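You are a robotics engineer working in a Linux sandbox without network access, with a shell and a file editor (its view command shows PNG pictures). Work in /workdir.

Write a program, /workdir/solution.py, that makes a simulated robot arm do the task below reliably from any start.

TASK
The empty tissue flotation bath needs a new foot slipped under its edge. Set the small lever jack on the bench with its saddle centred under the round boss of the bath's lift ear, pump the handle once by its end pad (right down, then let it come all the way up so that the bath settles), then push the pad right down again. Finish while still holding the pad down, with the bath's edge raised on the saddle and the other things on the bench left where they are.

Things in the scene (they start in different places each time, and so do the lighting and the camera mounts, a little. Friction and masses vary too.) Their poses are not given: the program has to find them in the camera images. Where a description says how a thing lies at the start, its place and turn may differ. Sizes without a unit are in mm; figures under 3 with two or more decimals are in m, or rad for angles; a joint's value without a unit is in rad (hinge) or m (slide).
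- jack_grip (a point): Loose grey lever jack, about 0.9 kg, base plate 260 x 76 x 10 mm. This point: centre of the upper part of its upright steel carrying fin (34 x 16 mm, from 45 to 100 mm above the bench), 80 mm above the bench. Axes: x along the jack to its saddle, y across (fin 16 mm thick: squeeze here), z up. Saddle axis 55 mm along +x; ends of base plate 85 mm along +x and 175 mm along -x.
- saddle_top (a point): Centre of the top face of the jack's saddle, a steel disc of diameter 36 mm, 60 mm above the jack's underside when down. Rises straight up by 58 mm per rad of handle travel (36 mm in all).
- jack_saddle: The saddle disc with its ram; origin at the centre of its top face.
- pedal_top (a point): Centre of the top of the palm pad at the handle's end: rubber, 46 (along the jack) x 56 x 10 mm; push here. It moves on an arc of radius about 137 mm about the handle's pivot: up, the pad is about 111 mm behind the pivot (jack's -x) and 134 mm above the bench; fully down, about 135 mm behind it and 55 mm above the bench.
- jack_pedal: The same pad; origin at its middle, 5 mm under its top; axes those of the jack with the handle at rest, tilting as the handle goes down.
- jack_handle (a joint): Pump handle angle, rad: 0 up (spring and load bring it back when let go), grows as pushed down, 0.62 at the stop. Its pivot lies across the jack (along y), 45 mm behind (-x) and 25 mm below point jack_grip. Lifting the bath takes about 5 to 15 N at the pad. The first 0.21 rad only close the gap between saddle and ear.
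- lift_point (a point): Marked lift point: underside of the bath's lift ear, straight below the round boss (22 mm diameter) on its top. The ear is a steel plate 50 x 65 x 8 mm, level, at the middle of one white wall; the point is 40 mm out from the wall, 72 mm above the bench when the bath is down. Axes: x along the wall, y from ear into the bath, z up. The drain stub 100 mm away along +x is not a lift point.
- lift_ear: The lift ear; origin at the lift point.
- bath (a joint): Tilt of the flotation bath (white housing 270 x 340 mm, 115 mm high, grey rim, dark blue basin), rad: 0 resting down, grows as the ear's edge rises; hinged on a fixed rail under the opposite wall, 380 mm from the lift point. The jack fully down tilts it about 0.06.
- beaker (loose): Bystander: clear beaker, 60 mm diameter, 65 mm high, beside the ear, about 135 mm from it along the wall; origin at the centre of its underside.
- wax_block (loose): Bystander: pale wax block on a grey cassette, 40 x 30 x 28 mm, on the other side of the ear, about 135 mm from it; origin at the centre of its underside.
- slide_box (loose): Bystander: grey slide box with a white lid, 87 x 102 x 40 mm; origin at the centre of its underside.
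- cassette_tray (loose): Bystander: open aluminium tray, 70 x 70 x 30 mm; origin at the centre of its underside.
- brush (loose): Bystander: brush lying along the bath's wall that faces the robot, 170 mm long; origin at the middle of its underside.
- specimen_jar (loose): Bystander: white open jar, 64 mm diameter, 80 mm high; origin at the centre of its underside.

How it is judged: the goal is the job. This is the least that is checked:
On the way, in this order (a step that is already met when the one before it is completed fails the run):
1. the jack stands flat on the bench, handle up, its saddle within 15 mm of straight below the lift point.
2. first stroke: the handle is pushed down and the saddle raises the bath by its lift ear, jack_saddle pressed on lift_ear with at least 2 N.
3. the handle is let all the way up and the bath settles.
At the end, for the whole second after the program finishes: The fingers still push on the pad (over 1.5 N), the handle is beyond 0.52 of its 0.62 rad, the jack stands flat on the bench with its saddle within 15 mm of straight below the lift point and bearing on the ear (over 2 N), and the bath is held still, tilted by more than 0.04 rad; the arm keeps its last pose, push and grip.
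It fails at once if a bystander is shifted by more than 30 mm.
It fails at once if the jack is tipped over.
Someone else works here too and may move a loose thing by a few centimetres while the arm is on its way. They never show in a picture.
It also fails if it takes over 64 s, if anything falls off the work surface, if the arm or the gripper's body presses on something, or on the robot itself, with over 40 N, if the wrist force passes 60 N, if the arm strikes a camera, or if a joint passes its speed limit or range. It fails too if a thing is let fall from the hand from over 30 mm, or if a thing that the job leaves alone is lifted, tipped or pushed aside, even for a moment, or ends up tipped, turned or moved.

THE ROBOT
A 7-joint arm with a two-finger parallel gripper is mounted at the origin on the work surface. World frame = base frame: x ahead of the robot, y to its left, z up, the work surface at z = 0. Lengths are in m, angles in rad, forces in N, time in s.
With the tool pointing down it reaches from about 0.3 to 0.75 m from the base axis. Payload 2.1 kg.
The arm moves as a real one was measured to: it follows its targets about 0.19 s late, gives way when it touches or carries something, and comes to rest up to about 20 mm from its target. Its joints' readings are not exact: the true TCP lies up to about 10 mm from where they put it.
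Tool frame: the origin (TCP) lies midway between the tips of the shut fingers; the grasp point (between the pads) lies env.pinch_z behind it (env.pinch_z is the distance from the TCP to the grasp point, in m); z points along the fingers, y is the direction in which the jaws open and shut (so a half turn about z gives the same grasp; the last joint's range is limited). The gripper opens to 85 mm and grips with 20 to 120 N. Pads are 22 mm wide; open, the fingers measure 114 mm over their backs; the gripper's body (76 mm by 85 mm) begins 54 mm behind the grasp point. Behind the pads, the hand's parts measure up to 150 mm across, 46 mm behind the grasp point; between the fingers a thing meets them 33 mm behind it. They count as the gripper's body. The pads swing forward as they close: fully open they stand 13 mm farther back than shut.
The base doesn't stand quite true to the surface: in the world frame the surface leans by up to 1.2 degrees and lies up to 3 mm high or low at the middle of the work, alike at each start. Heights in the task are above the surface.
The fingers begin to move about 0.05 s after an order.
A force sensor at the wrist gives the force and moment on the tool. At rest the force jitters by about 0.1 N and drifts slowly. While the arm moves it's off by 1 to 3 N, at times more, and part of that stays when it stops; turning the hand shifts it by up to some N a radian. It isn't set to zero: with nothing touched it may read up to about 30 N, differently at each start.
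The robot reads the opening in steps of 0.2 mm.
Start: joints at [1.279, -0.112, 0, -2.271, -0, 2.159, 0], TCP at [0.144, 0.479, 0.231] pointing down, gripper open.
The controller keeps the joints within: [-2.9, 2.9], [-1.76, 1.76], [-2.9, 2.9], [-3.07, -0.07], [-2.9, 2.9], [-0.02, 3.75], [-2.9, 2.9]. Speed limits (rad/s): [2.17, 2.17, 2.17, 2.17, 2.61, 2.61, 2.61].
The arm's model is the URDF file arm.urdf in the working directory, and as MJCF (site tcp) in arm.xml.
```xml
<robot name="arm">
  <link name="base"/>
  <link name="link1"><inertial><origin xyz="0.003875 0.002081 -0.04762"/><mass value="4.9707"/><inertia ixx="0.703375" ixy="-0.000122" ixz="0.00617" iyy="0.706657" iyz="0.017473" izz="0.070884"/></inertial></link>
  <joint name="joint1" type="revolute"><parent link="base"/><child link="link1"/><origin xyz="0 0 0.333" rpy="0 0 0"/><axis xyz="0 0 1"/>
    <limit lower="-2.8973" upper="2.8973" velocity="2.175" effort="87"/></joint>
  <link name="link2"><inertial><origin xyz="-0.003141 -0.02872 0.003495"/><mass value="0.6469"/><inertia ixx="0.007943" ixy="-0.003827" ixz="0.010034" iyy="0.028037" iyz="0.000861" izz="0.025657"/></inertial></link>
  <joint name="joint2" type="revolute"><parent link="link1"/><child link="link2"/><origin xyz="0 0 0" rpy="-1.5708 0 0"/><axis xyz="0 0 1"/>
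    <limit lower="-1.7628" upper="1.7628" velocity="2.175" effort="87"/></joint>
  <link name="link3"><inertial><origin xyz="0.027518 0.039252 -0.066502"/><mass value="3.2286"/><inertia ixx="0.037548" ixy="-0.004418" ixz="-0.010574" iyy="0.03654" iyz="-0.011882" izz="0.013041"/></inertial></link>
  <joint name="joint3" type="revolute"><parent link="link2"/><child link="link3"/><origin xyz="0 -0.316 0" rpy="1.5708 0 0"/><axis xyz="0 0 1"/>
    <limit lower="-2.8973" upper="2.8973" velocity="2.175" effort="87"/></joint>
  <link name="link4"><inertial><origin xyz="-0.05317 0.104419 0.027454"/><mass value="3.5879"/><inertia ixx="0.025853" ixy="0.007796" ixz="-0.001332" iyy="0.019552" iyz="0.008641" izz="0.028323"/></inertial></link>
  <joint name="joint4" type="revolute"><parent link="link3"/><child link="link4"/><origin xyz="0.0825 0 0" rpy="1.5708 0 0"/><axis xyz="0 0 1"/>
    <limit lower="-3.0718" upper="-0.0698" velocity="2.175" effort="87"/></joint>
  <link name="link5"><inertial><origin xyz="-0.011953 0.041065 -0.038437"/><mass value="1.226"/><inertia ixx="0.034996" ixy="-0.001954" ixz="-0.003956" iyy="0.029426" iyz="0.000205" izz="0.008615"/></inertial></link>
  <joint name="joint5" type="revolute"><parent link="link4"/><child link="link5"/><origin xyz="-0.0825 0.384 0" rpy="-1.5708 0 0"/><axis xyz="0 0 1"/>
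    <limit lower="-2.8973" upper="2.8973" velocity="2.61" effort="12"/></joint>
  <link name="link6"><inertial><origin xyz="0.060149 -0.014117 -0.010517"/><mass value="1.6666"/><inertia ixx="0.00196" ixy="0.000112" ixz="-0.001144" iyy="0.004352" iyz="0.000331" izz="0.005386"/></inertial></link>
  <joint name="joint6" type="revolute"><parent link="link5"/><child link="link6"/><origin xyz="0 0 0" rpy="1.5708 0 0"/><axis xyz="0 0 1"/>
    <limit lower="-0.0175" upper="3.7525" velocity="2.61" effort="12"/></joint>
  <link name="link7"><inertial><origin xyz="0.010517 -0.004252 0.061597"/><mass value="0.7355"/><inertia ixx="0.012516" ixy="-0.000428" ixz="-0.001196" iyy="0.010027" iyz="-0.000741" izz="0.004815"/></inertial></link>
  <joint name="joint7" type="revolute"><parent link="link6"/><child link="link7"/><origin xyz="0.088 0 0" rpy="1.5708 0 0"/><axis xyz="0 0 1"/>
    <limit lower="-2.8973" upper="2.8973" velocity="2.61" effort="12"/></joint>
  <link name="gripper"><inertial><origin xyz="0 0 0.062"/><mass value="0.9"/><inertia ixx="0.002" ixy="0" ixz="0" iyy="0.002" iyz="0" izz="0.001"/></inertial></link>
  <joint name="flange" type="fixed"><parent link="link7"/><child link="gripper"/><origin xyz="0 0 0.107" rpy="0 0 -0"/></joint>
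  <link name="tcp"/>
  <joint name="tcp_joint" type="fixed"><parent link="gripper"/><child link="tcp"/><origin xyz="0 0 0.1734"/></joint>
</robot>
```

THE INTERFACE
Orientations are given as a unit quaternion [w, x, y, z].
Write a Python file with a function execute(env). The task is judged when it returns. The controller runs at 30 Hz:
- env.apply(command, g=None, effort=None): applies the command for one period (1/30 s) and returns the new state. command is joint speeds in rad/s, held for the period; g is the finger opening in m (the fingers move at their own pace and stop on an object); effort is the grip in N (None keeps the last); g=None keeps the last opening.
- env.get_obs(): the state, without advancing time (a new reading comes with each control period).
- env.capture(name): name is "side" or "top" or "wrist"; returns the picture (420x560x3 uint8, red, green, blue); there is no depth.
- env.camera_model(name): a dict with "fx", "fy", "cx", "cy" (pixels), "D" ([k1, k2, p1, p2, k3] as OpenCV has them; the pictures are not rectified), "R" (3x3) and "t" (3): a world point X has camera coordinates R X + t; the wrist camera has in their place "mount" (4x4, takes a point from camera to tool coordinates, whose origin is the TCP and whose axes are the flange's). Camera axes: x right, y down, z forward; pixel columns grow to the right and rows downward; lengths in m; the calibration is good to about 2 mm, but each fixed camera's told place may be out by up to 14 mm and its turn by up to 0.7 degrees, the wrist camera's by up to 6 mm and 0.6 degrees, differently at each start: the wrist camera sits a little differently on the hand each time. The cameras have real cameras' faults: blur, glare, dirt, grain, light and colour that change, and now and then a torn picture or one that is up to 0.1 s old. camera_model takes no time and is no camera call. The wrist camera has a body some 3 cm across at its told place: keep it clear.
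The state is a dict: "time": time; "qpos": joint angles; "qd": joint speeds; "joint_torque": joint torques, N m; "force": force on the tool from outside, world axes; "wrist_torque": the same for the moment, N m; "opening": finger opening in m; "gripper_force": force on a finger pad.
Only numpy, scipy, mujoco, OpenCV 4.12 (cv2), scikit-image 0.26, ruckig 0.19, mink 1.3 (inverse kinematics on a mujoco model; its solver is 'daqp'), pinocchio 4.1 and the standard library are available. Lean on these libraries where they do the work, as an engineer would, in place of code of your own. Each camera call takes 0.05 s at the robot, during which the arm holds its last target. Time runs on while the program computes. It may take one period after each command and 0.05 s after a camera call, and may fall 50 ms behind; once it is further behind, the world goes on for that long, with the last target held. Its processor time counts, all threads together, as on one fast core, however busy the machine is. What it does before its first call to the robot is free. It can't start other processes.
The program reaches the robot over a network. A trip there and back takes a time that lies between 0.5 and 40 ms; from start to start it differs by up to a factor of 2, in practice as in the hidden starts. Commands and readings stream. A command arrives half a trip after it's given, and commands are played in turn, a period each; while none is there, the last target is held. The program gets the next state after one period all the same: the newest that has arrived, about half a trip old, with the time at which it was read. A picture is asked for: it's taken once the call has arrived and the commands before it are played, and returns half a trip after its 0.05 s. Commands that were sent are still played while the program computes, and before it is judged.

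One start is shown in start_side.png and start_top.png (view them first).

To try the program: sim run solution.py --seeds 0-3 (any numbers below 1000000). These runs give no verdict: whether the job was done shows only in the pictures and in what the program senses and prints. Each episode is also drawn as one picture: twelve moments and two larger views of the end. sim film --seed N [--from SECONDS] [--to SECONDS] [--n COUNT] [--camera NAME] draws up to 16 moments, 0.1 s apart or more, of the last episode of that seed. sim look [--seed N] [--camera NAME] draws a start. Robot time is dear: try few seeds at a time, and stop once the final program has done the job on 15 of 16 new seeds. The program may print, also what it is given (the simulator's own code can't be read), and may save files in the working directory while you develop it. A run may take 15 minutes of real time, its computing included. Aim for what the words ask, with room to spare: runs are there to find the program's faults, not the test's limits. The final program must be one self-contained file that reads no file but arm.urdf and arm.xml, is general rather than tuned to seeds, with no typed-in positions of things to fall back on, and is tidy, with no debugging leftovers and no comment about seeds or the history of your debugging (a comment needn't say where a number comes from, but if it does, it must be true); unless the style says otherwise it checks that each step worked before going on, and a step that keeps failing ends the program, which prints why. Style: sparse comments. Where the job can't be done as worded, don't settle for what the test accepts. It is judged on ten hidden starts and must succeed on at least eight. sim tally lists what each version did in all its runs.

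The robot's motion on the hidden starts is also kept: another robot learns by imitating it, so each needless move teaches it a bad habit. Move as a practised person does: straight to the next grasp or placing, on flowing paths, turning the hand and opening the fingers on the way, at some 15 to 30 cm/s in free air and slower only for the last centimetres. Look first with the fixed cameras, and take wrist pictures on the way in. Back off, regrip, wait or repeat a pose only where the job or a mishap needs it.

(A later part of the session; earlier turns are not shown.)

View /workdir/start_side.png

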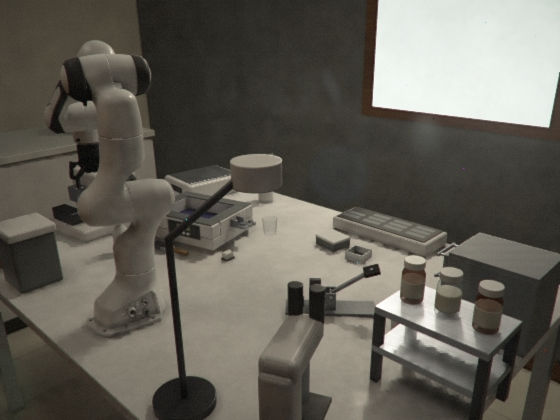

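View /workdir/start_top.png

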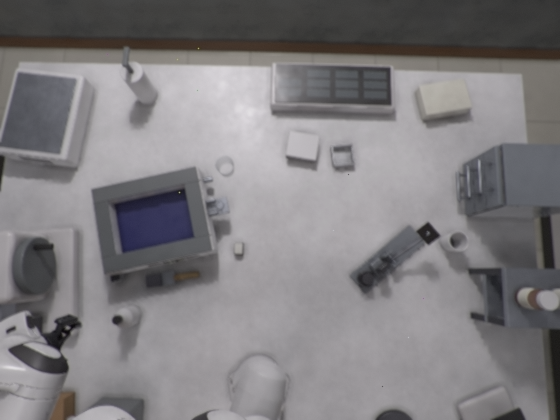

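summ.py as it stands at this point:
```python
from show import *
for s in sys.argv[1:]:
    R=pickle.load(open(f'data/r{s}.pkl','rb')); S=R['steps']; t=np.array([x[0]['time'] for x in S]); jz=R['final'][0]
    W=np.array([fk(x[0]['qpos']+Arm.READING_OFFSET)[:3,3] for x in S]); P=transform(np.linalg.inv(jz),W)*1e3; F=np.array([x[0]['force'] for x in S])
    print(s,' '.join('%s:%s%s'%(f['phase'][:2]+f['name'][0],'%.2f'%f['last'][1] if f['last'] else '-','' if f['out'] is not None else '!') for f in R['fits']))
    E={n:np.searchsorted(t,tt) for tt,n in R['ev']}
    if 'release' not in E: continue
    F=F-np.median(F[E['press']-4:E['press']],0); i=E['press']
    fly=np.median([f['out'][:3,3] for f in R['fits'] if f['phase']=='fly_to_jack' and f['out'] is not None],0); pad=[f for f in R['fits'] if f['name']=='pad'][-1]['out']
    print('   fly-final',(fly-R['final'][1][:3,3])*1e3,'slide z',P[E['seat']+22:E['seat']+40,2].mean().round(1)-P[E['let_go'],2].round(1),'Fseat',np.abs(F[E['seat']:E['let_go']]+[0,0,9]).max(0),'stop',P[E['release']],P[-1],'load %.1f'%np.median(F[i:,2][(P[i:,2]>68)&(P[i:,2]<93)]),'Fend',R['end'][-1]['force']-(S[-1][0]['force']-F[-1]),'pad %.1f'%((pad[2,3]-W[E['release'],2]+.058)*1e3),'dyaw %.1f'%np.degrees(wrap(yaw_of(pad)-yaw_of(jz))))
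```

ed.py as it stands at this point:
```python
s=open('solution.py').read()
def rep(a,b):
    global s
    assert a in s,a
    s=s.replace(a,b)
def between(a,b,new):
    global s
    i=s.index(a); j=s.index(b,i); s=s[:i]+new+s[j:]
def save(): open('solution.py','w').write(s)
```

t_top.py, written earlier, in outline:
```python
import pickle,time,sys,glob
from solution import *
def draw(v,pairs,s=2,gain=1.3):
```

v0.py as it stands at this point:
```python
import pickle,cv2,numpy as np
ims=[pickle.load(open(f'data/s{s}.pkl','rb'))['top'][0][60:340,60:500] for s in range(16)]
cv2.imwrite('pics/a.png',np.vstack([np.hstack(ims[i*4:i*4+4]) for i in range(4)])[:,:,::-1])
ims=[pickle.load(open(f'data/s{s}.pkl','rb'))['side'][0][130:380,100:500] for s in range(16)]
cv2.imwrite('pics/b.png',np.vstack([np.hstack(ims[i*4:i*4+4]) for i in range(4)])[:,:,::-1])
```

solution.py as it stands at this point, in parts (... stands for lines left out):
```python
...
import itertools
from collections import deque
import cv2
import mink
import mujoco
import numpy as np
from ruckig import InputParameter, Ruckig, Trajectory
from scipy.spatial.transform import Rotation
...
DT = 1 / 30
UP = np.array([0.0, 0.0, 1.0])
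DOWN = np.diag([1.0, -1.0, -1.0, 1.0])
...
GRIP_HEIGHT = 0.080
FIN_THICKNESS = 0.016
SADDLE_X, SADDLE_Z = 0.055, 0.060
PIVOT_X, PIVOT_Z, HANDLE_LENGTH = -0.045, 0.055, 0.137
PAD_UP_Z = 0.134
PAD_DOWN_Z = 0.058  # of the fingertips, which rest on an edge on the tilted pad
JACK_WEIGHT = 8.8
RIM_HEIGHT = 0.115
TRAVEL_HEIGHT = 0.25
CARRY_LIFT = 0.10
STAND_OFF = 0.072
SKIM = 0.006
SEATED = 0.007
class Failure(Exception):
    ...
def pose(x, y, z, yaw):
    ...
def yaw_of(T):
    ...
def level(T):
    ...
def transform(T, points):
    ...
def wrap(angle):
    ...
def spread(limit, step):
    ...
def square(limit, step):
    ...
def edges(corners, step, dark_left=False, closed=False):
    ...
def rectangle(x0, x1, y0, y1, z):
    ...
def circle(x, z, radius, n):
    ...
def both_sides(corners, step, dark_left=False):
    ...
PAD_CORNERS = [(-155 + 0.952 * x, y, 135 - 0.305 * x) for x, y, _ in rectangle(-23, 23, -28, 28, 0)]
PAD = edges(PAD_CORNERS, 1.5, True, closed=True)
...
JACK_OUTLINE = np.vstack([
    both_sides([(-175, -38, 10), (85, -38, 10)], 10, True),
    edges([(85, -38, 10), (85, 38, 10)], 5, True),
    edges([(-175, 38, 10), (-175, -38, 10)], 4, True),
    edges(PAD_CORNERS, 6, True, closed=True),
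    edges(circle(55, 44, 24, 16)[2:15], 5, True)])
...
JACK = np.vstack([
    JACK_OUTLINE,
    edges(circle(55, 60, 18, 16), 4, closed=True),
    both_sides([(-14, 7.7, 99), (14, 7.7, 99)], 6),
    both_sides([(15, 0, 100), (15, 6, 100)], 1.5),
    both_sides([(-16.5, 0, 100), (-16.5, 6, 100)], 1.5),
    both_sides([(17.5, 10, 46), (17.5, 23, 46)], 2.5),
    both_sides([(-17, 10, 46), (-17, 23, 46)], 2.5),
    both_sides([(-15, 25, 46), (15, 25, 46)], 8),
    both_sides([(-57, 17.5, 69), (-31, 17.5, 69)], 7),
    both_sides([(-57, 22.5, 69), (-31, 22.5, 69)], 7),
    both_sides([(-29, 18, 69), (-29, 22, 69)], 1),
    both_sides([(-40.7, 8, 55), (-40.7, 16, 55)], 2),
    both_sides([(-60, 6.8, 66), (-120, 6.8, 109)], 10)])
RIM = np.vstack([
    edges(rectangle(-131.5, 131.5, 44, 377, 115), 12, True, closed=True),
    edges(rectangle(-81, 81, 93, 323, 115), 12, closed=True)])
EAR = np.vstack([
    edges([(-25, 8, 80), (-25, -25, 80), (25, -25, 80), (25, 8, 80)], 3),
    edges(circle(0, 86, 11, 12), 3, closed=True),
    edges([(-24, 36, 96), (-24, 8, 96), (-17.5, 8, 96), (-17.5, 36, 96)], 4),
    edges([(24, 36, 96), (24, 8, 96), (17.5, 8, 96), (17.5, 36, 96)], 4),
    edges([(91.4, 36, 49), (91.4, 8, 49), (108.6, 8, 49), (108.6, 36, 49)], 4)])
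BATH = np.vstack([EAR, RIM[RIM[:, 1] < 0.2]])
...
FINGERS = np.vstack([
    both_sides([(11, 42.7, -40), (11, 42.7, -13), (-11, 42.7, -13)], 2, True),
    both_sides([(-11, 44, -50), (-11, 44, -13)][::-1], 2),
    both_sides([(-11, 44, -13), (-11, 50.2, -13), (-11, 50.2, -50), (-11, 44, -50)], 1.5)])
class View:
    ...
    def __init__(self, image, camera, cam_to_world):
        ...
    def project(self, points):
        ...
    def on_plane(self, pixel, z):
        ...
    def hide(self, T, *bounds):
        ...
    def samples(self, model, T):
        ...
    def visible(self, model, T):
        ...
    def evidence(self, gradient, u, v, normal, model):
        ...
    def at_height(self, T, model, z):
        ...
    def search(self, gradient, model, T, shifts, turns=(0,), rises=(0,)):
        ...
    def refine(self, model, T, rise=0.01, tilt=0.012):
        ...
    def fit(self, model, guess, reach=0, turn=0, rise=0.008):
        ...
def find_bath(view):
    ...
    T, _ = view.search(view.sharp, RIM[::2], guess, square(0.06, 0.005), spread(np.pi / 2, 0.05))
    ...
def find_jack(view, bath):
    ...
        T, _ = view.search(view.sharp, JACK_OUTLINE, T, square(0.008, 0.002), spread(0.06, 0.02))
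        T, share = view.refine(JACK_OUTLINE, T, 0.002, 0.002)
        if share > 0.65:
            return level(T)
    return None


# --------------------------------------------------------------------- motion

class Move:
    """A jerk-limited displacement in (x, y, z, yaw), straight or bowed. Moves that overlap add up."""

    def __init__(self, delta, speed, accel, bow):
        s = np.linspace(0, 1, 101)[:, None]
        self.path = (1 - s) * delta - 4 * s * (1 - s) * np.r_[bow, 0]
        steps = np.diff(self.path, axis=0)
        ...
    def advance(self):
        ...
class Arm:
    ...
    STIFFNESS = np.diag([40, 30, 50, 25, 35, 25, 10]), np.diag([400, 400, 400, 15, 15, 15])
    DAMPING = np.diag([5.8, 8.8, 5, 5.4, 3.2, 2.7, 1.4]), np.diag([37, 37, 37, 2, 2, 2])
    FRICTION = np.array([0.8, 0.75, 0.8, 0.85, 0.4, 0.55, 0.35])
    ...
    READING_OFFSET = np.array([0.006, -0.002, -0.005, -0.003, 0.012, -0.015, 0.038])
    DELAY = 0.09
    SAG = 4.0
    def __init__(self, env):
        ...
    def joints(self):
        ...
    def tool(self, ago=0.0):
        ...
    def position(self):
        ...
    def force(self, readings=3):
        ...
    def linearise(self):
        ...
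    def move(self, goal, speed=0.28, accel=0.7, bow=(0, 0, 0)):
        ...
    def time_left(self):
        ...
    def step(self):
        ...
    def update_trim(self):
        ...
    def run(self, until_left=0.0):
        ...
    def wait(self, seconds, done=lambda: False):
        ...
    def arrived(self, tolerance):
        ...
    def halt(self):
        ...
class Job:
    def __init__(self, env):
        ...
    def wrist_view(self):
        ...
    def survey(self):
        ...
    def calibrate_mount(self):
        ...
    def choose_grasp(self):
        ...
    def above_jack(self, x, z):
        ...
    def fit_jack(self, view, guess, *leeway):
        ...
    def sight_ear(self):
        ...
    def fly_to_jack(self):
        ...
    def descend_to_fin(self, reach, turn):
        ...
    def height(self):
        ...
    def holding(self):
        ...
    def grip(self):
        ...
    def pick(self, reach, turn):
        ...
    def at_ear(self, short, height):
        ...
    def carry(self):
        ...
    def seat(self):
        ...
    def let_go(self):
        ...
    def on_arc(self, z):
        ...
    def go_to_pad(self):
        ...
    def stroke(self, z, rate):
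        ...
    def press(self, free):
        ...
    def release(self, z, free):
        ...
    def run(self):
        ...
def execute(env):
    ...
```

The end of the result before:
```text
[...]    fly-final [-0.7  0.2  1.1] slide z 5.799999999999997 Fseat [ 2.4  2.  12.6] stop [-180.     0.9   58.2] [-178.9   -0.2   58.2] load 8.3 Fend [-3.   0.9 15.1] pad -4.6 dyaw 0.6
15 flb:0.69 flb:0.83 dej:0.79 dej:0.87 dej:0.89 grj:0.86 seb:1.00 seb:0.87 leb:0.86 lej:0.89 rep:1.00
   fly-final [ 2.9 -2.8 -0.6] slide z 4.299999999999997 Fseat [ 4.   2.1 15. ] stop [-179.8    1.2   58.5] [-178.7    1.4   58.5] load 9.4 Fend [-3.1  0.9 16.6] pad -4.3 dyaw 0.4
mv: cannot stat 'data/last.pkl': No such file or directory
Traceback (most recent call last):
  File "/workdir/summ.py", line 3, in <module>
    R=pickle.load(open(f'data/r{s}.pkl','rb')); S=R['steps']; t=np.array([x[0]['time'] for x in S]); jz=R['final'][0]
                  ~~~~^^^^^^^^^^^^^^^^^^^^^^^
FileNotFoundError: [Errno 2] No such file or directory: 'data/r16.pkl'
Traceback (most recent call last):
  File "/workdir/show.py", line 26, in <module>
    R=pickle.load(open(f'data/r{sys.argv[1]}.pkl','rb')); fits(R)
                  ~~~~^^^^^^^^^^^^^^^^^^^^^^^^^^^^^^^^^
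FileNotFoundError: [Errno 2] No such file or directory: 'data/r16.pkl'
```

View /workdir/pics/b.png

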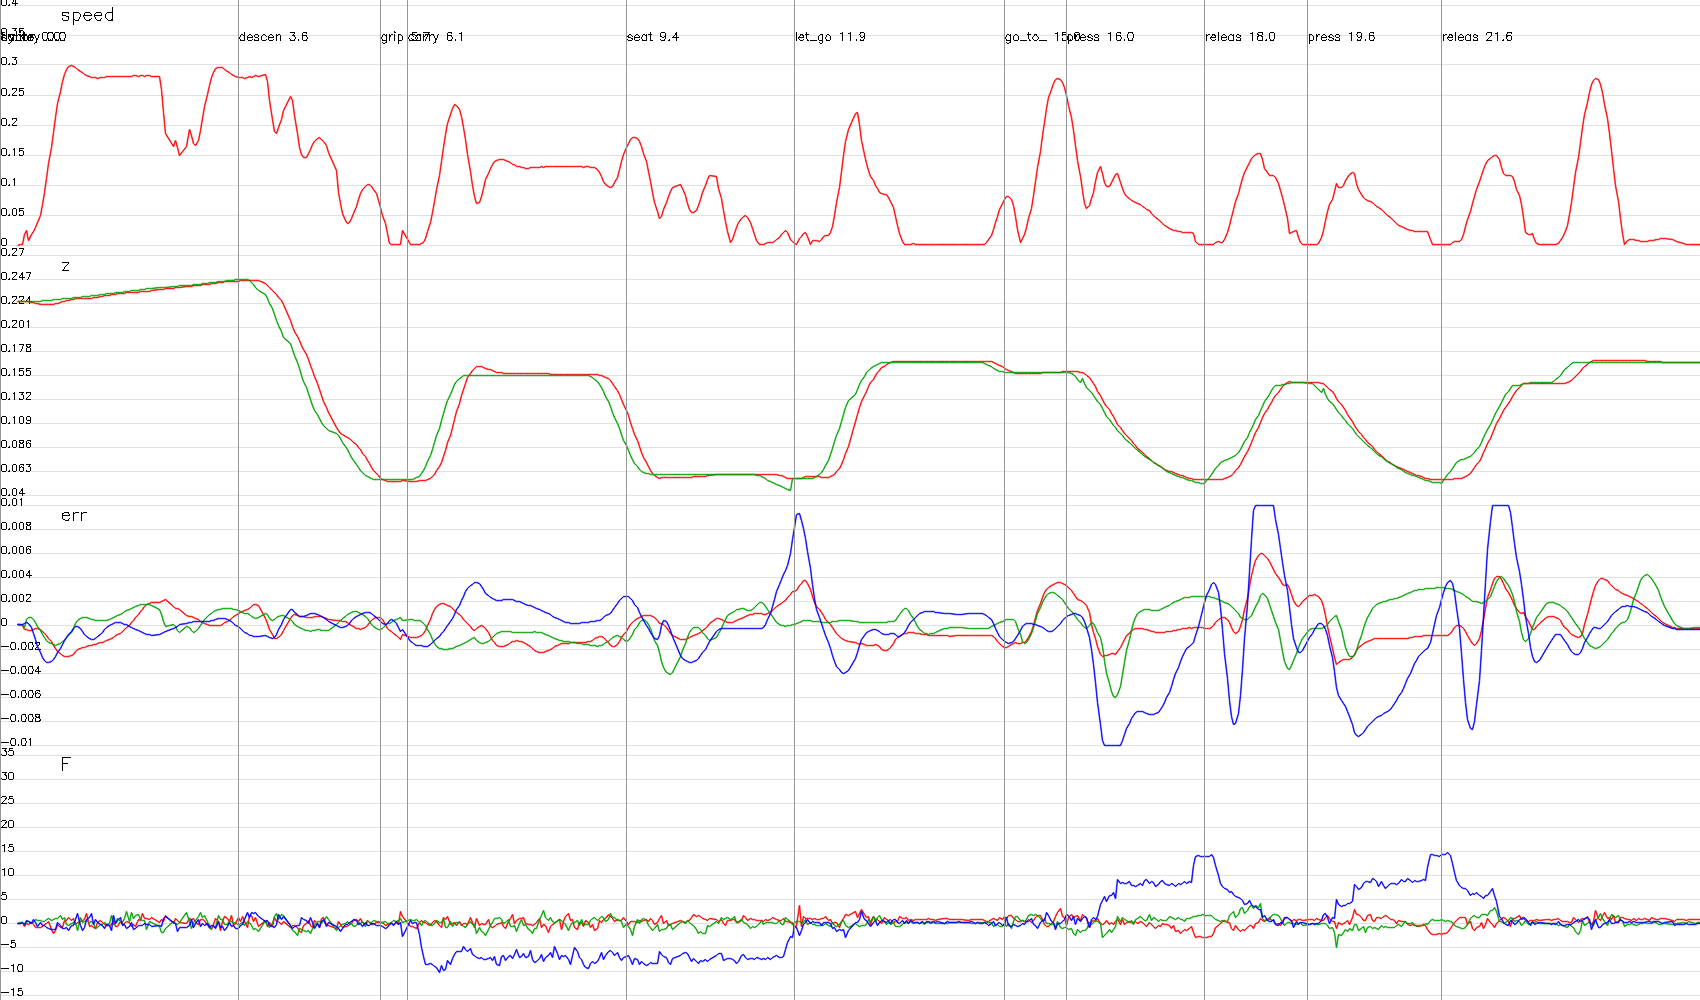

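```bash
cd /workdir; sim film --seed 16 --from 9.0 --to 10.5 --n 16 --camera wrist; sim film --seed 16 --from 3 --to 10.5 --n 16 --camera side; ls -t pics | head -3
```

```text
picture: /workdir/pics/part_1_16.png
picture: /workdir/pics/part_2_16.png
part_2_16.png
part_1_16.png
film_36_17.png
```

View /workdir/pics/part_1_16.png

View /workdir/pics/part_2_16.png

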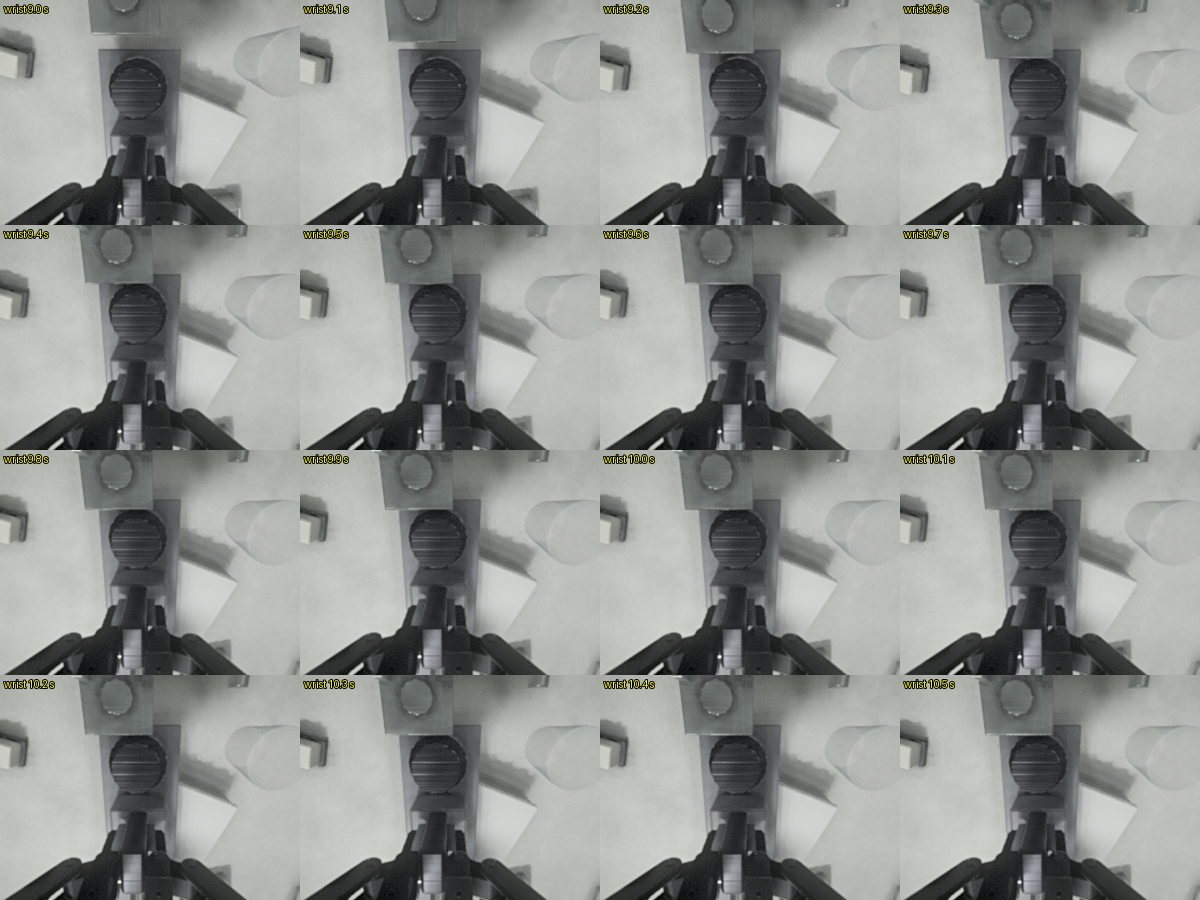

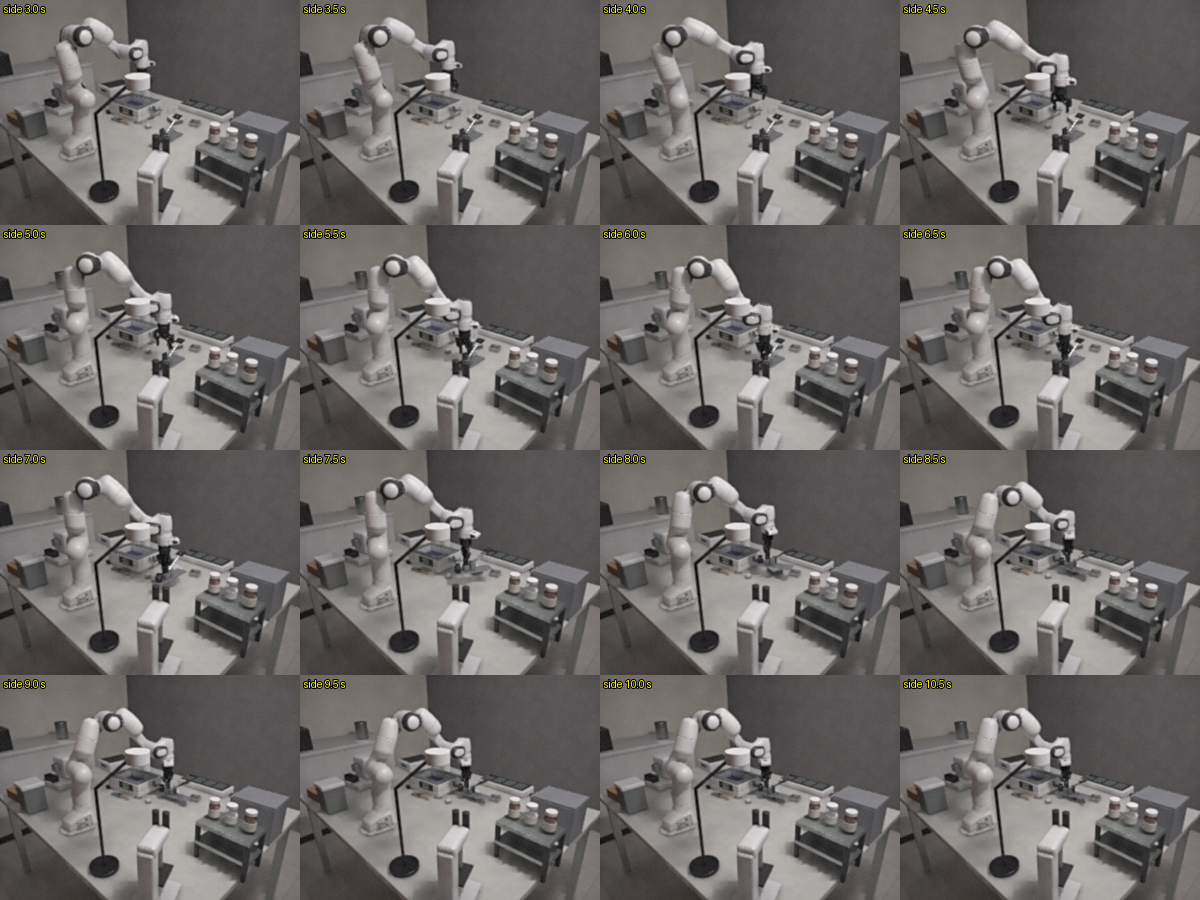

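```bash
cd /workdir; sim look --seed 16 --camera top; ls -t pics | head -1; cp pics/$(ls -t pics | head -1) pics/l16.png; python summ.py 17
```

View /workdir/pics/l16.png

```text
picture: /workdir/pics/look_3.png
look_3.png
17 flb:0.71 flb:0.79 dej:0.88 dej:0.91 dej:0.94 grj:0.90 seb:0.79 seb:0.81 leb:0.85 lej:0.86 rep:0.99
   fly-final [ 1.6 -0.  -3.6] slide z 3.700000000000003 Fseat [ 9.   2.5 25.5] stop [-181.9    1.8   57. ] [-179.1    1.7   57.2] load 9.9 Fend [-3.3  0.8 17.7] pad -3.4 dyaw 0.2
```

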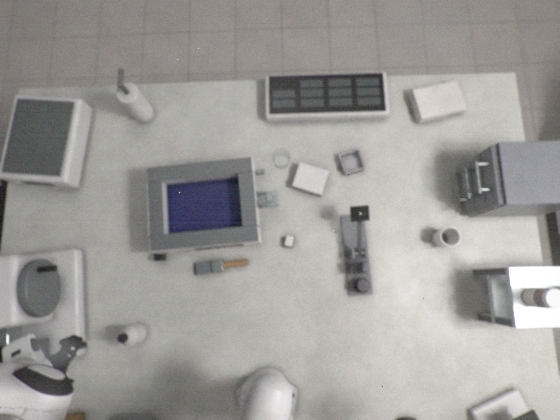

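```bash
cd /workdir; mkdir -p looks; for s in $(seq 100 179); do p=$(sim look --seed $s --camera top | sed 's/picture: //'); mv $p looks/$s.png; done
python - <<'E'
import cv2,numpy as np
ims=[]
for s in range(100,180):
    a=cv2.imread(f'looks/{s}.png')[110:300,200:410].copy(); cv2.putText(a,str(s),(2,185),0,.45,(0,0,255)); ims.append(a)
cv2.imwrite('pics/a.png',np.vstack([np.hstack(ims[i*10:i*10+10]) for i in range(8)]))
E
```

View /workdir/pics/a.png

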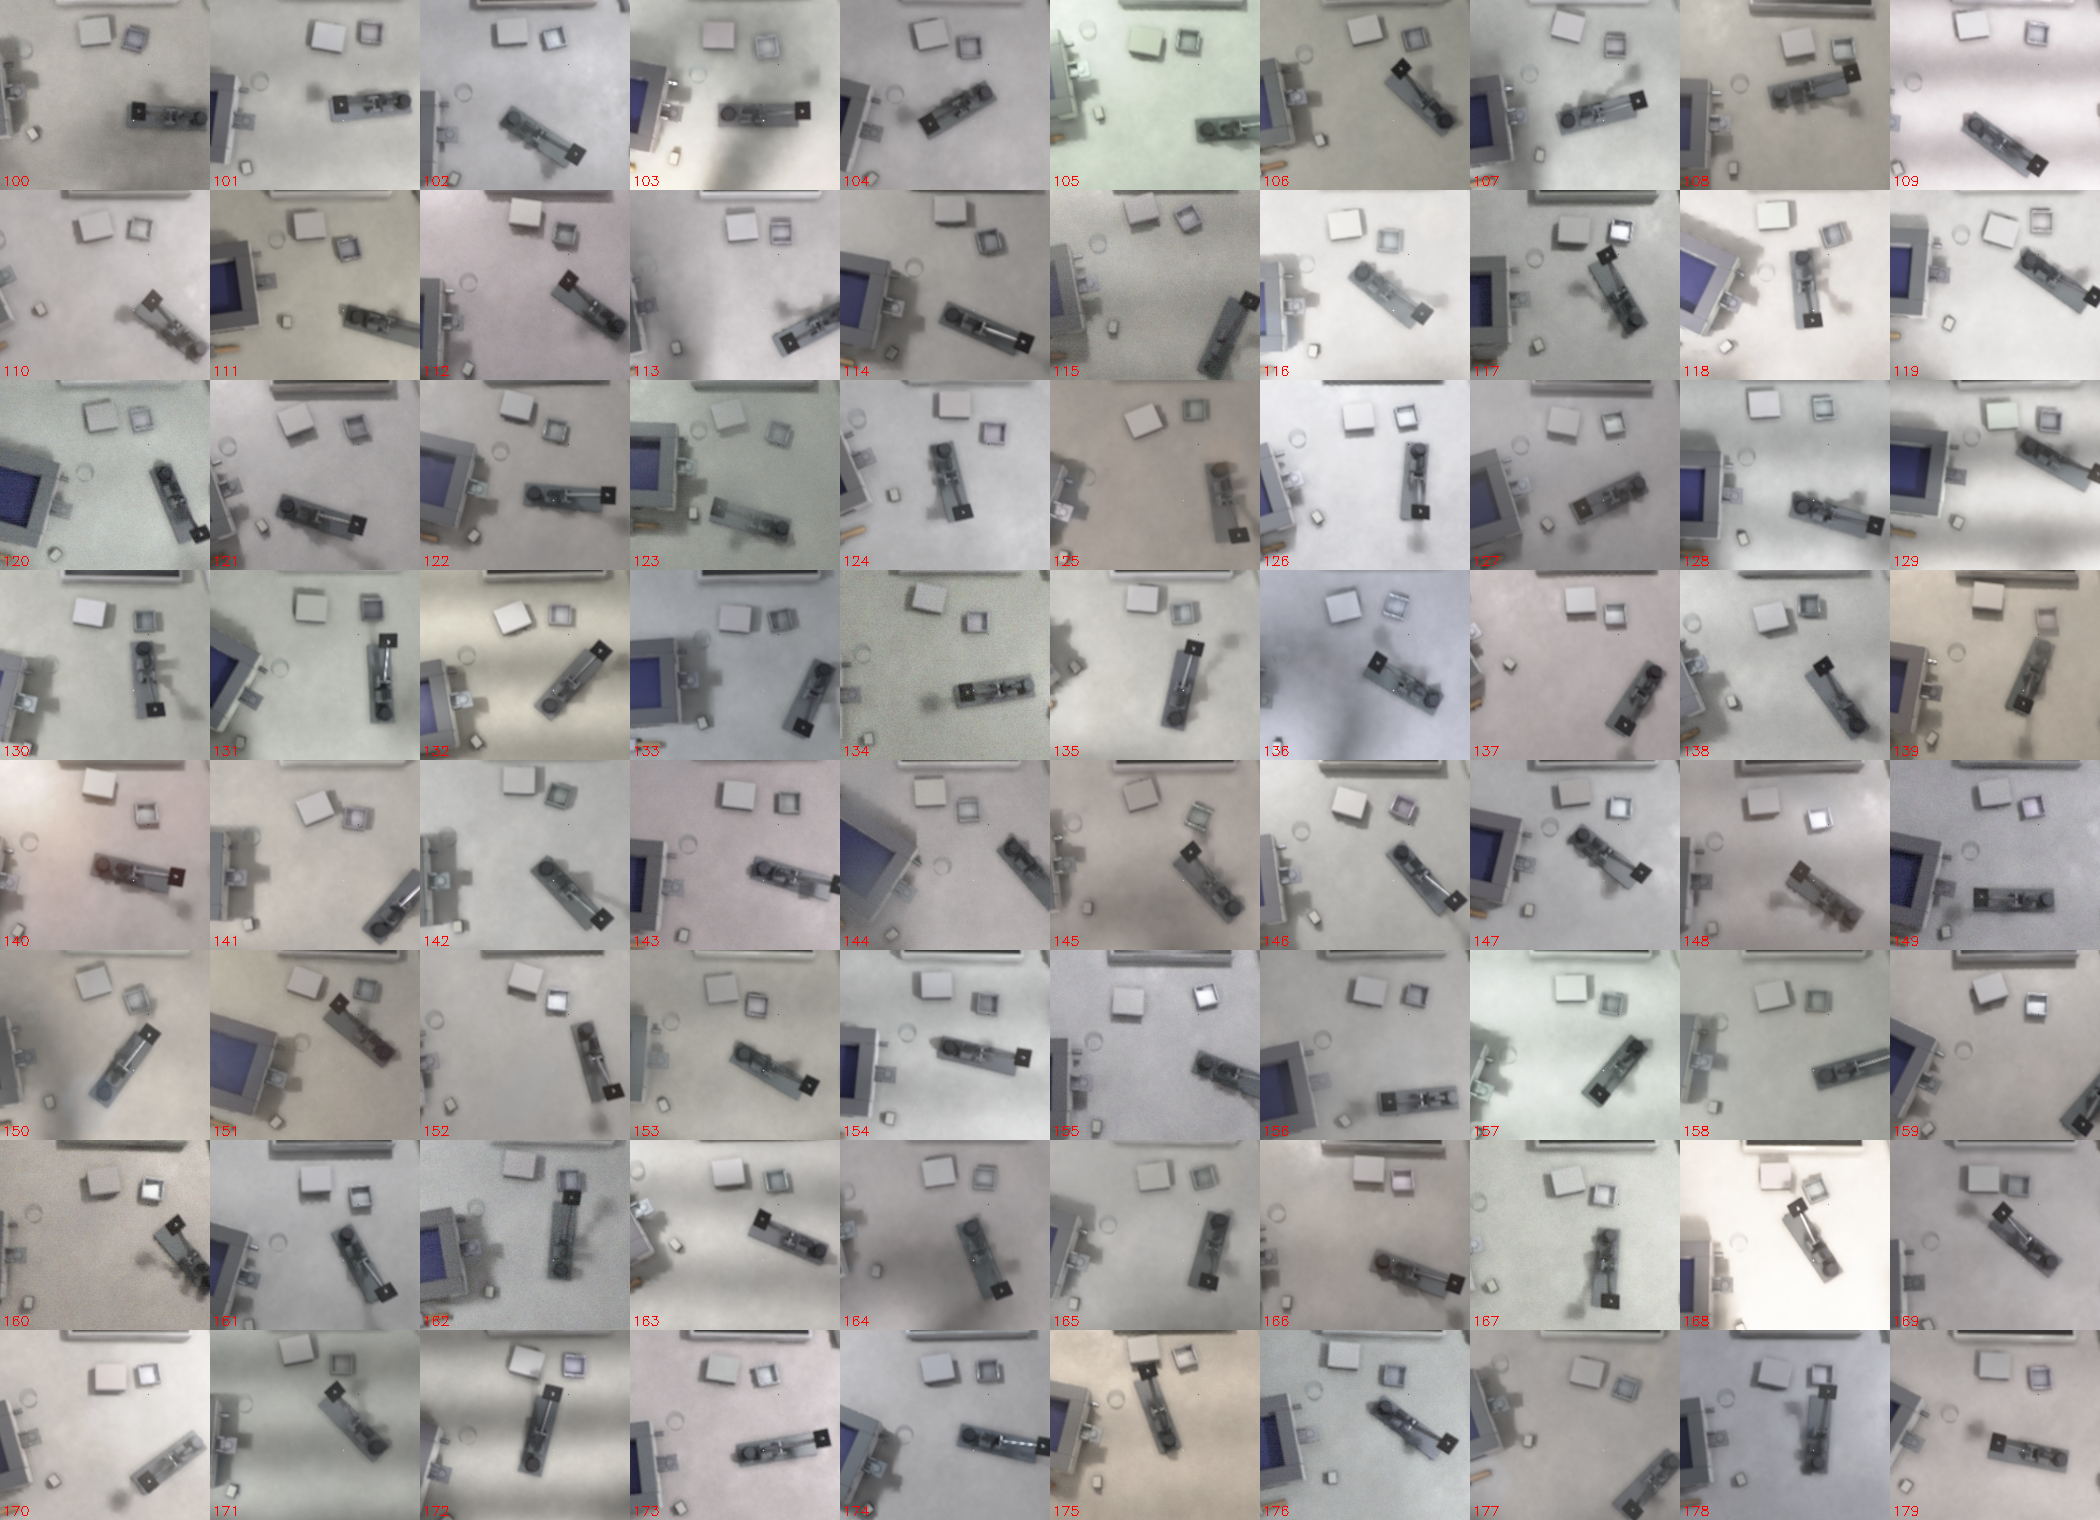

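```bash
cd /workdir; python - <<'E'
from ed import *
rep("""

# --------------------------------------------------------------------- motion""",'''

def find_box(view, size, bath):
    """From above: points round the top of an upright box of this size (mm) on the bench in front of the ear."""
    length, width, height = size
    model = edges(rectangle(-length / 2, length / 2, -width / 2, width / 2, height), 9, closed=True)
    turns = np.arange(0, np.pi / 2 if length == width else np.pi, 0.12)
    T, _ = view.search(view.sharp, model, bath @ pose(0, -0.22, 0, 0), square(0.24, 0.005), turns)
    T, _ = view.search(view.sharp, model, T, square(0.012, 0.002), spread(0.09, 0.03))
    T, share = view.refine(model, T, 0.002, 0.002)
    return transform(T, model[:, :3]) if share > 0.7 else np.empty((0, 3))


# --------------------------------------------------------------------- motion''')
save()
E
cat > t_box.py <<'E'
import pickle,time,glob
from solution import *
from t_top import draw
c=pickle.load(open('data/s3.pkl','rb'))['m_top']
old=View.refine
def ref(s,*a,**k):
    s.last=old(s,*a,**k); return s.last
View.refine=ref
ims=[];log=[]
for n in ['pics/l16.png']+[f'looks/{s}.png' for s in range(100,179)]:
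    v=View(cv2.imread(n)[:,:,::-1].copy(),c,np.linalg.inv(np.r_[np.c_[c["R"], c["t"]], [[0, 0, 0, 1]]])); b=find_bath(v); sb=v.last[1]
    if b is None: print(n,'no bath',sb); ims.append(v.image[110:300,200:410]*0); continue
    j=find_jack(v,b); sj=v.last[1]; im=v.image.copy(); t=time.process_time(); sh=[]
    if j is None: print(n,'no jack')
    else: v.hide(j,(-.18,.088),(-.041,.041),(0,.06)); v.hide(j,(-.18,-.13),(-.03,.03),(.12,.145))
    v.hide(b,(-.14,.14),(.035,.38),(0,.115))
    for size,col in (((102,87,40),(255,0,0)),((70,70,30),(0,0,255))):
        P=find_box(v,size,b); sh.append(v.last[1])
        for p in (v.project(P)[0] if len(P) else []): cv2.circle(im,tuple(np.round(p).astype(int).tolist()),1,col,-1)
    for p in v.project(transform(b,[(x,y,0) for x in(-.038,.038) for y in np.arange(-.3,.03,.01)]))[0]: im[int(p[1]),int(p[0])]=(0,160,0)
    im=im[110:300,200:410].copy(); cv2.putText(im,'%s %.2f %.2f'%(n[-7:-4],*sh),(2,185),0,.45,(255,0,0)); ims.append(im); log.append((sb,sj,time.process_time()-t))
print(np.min(log,0)*100,np.max(log,0)*100)
cv2.imwrite('pics/a.png',np.vstack([np.hstack(ims[i*10:i*10+10]) for i in range(8)])[:,:,::-1])
E
export OMP_NUM_THREADS=1 OPENBLAS_NUM_THREADS=1; python show.py 17 >/dev/null; python t_box.py
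```

View /workdir/pics/a.png

View /workdir/pics/b.png

```text
[66.9 75.  39.3] [99.4 98.6 62.1]
```

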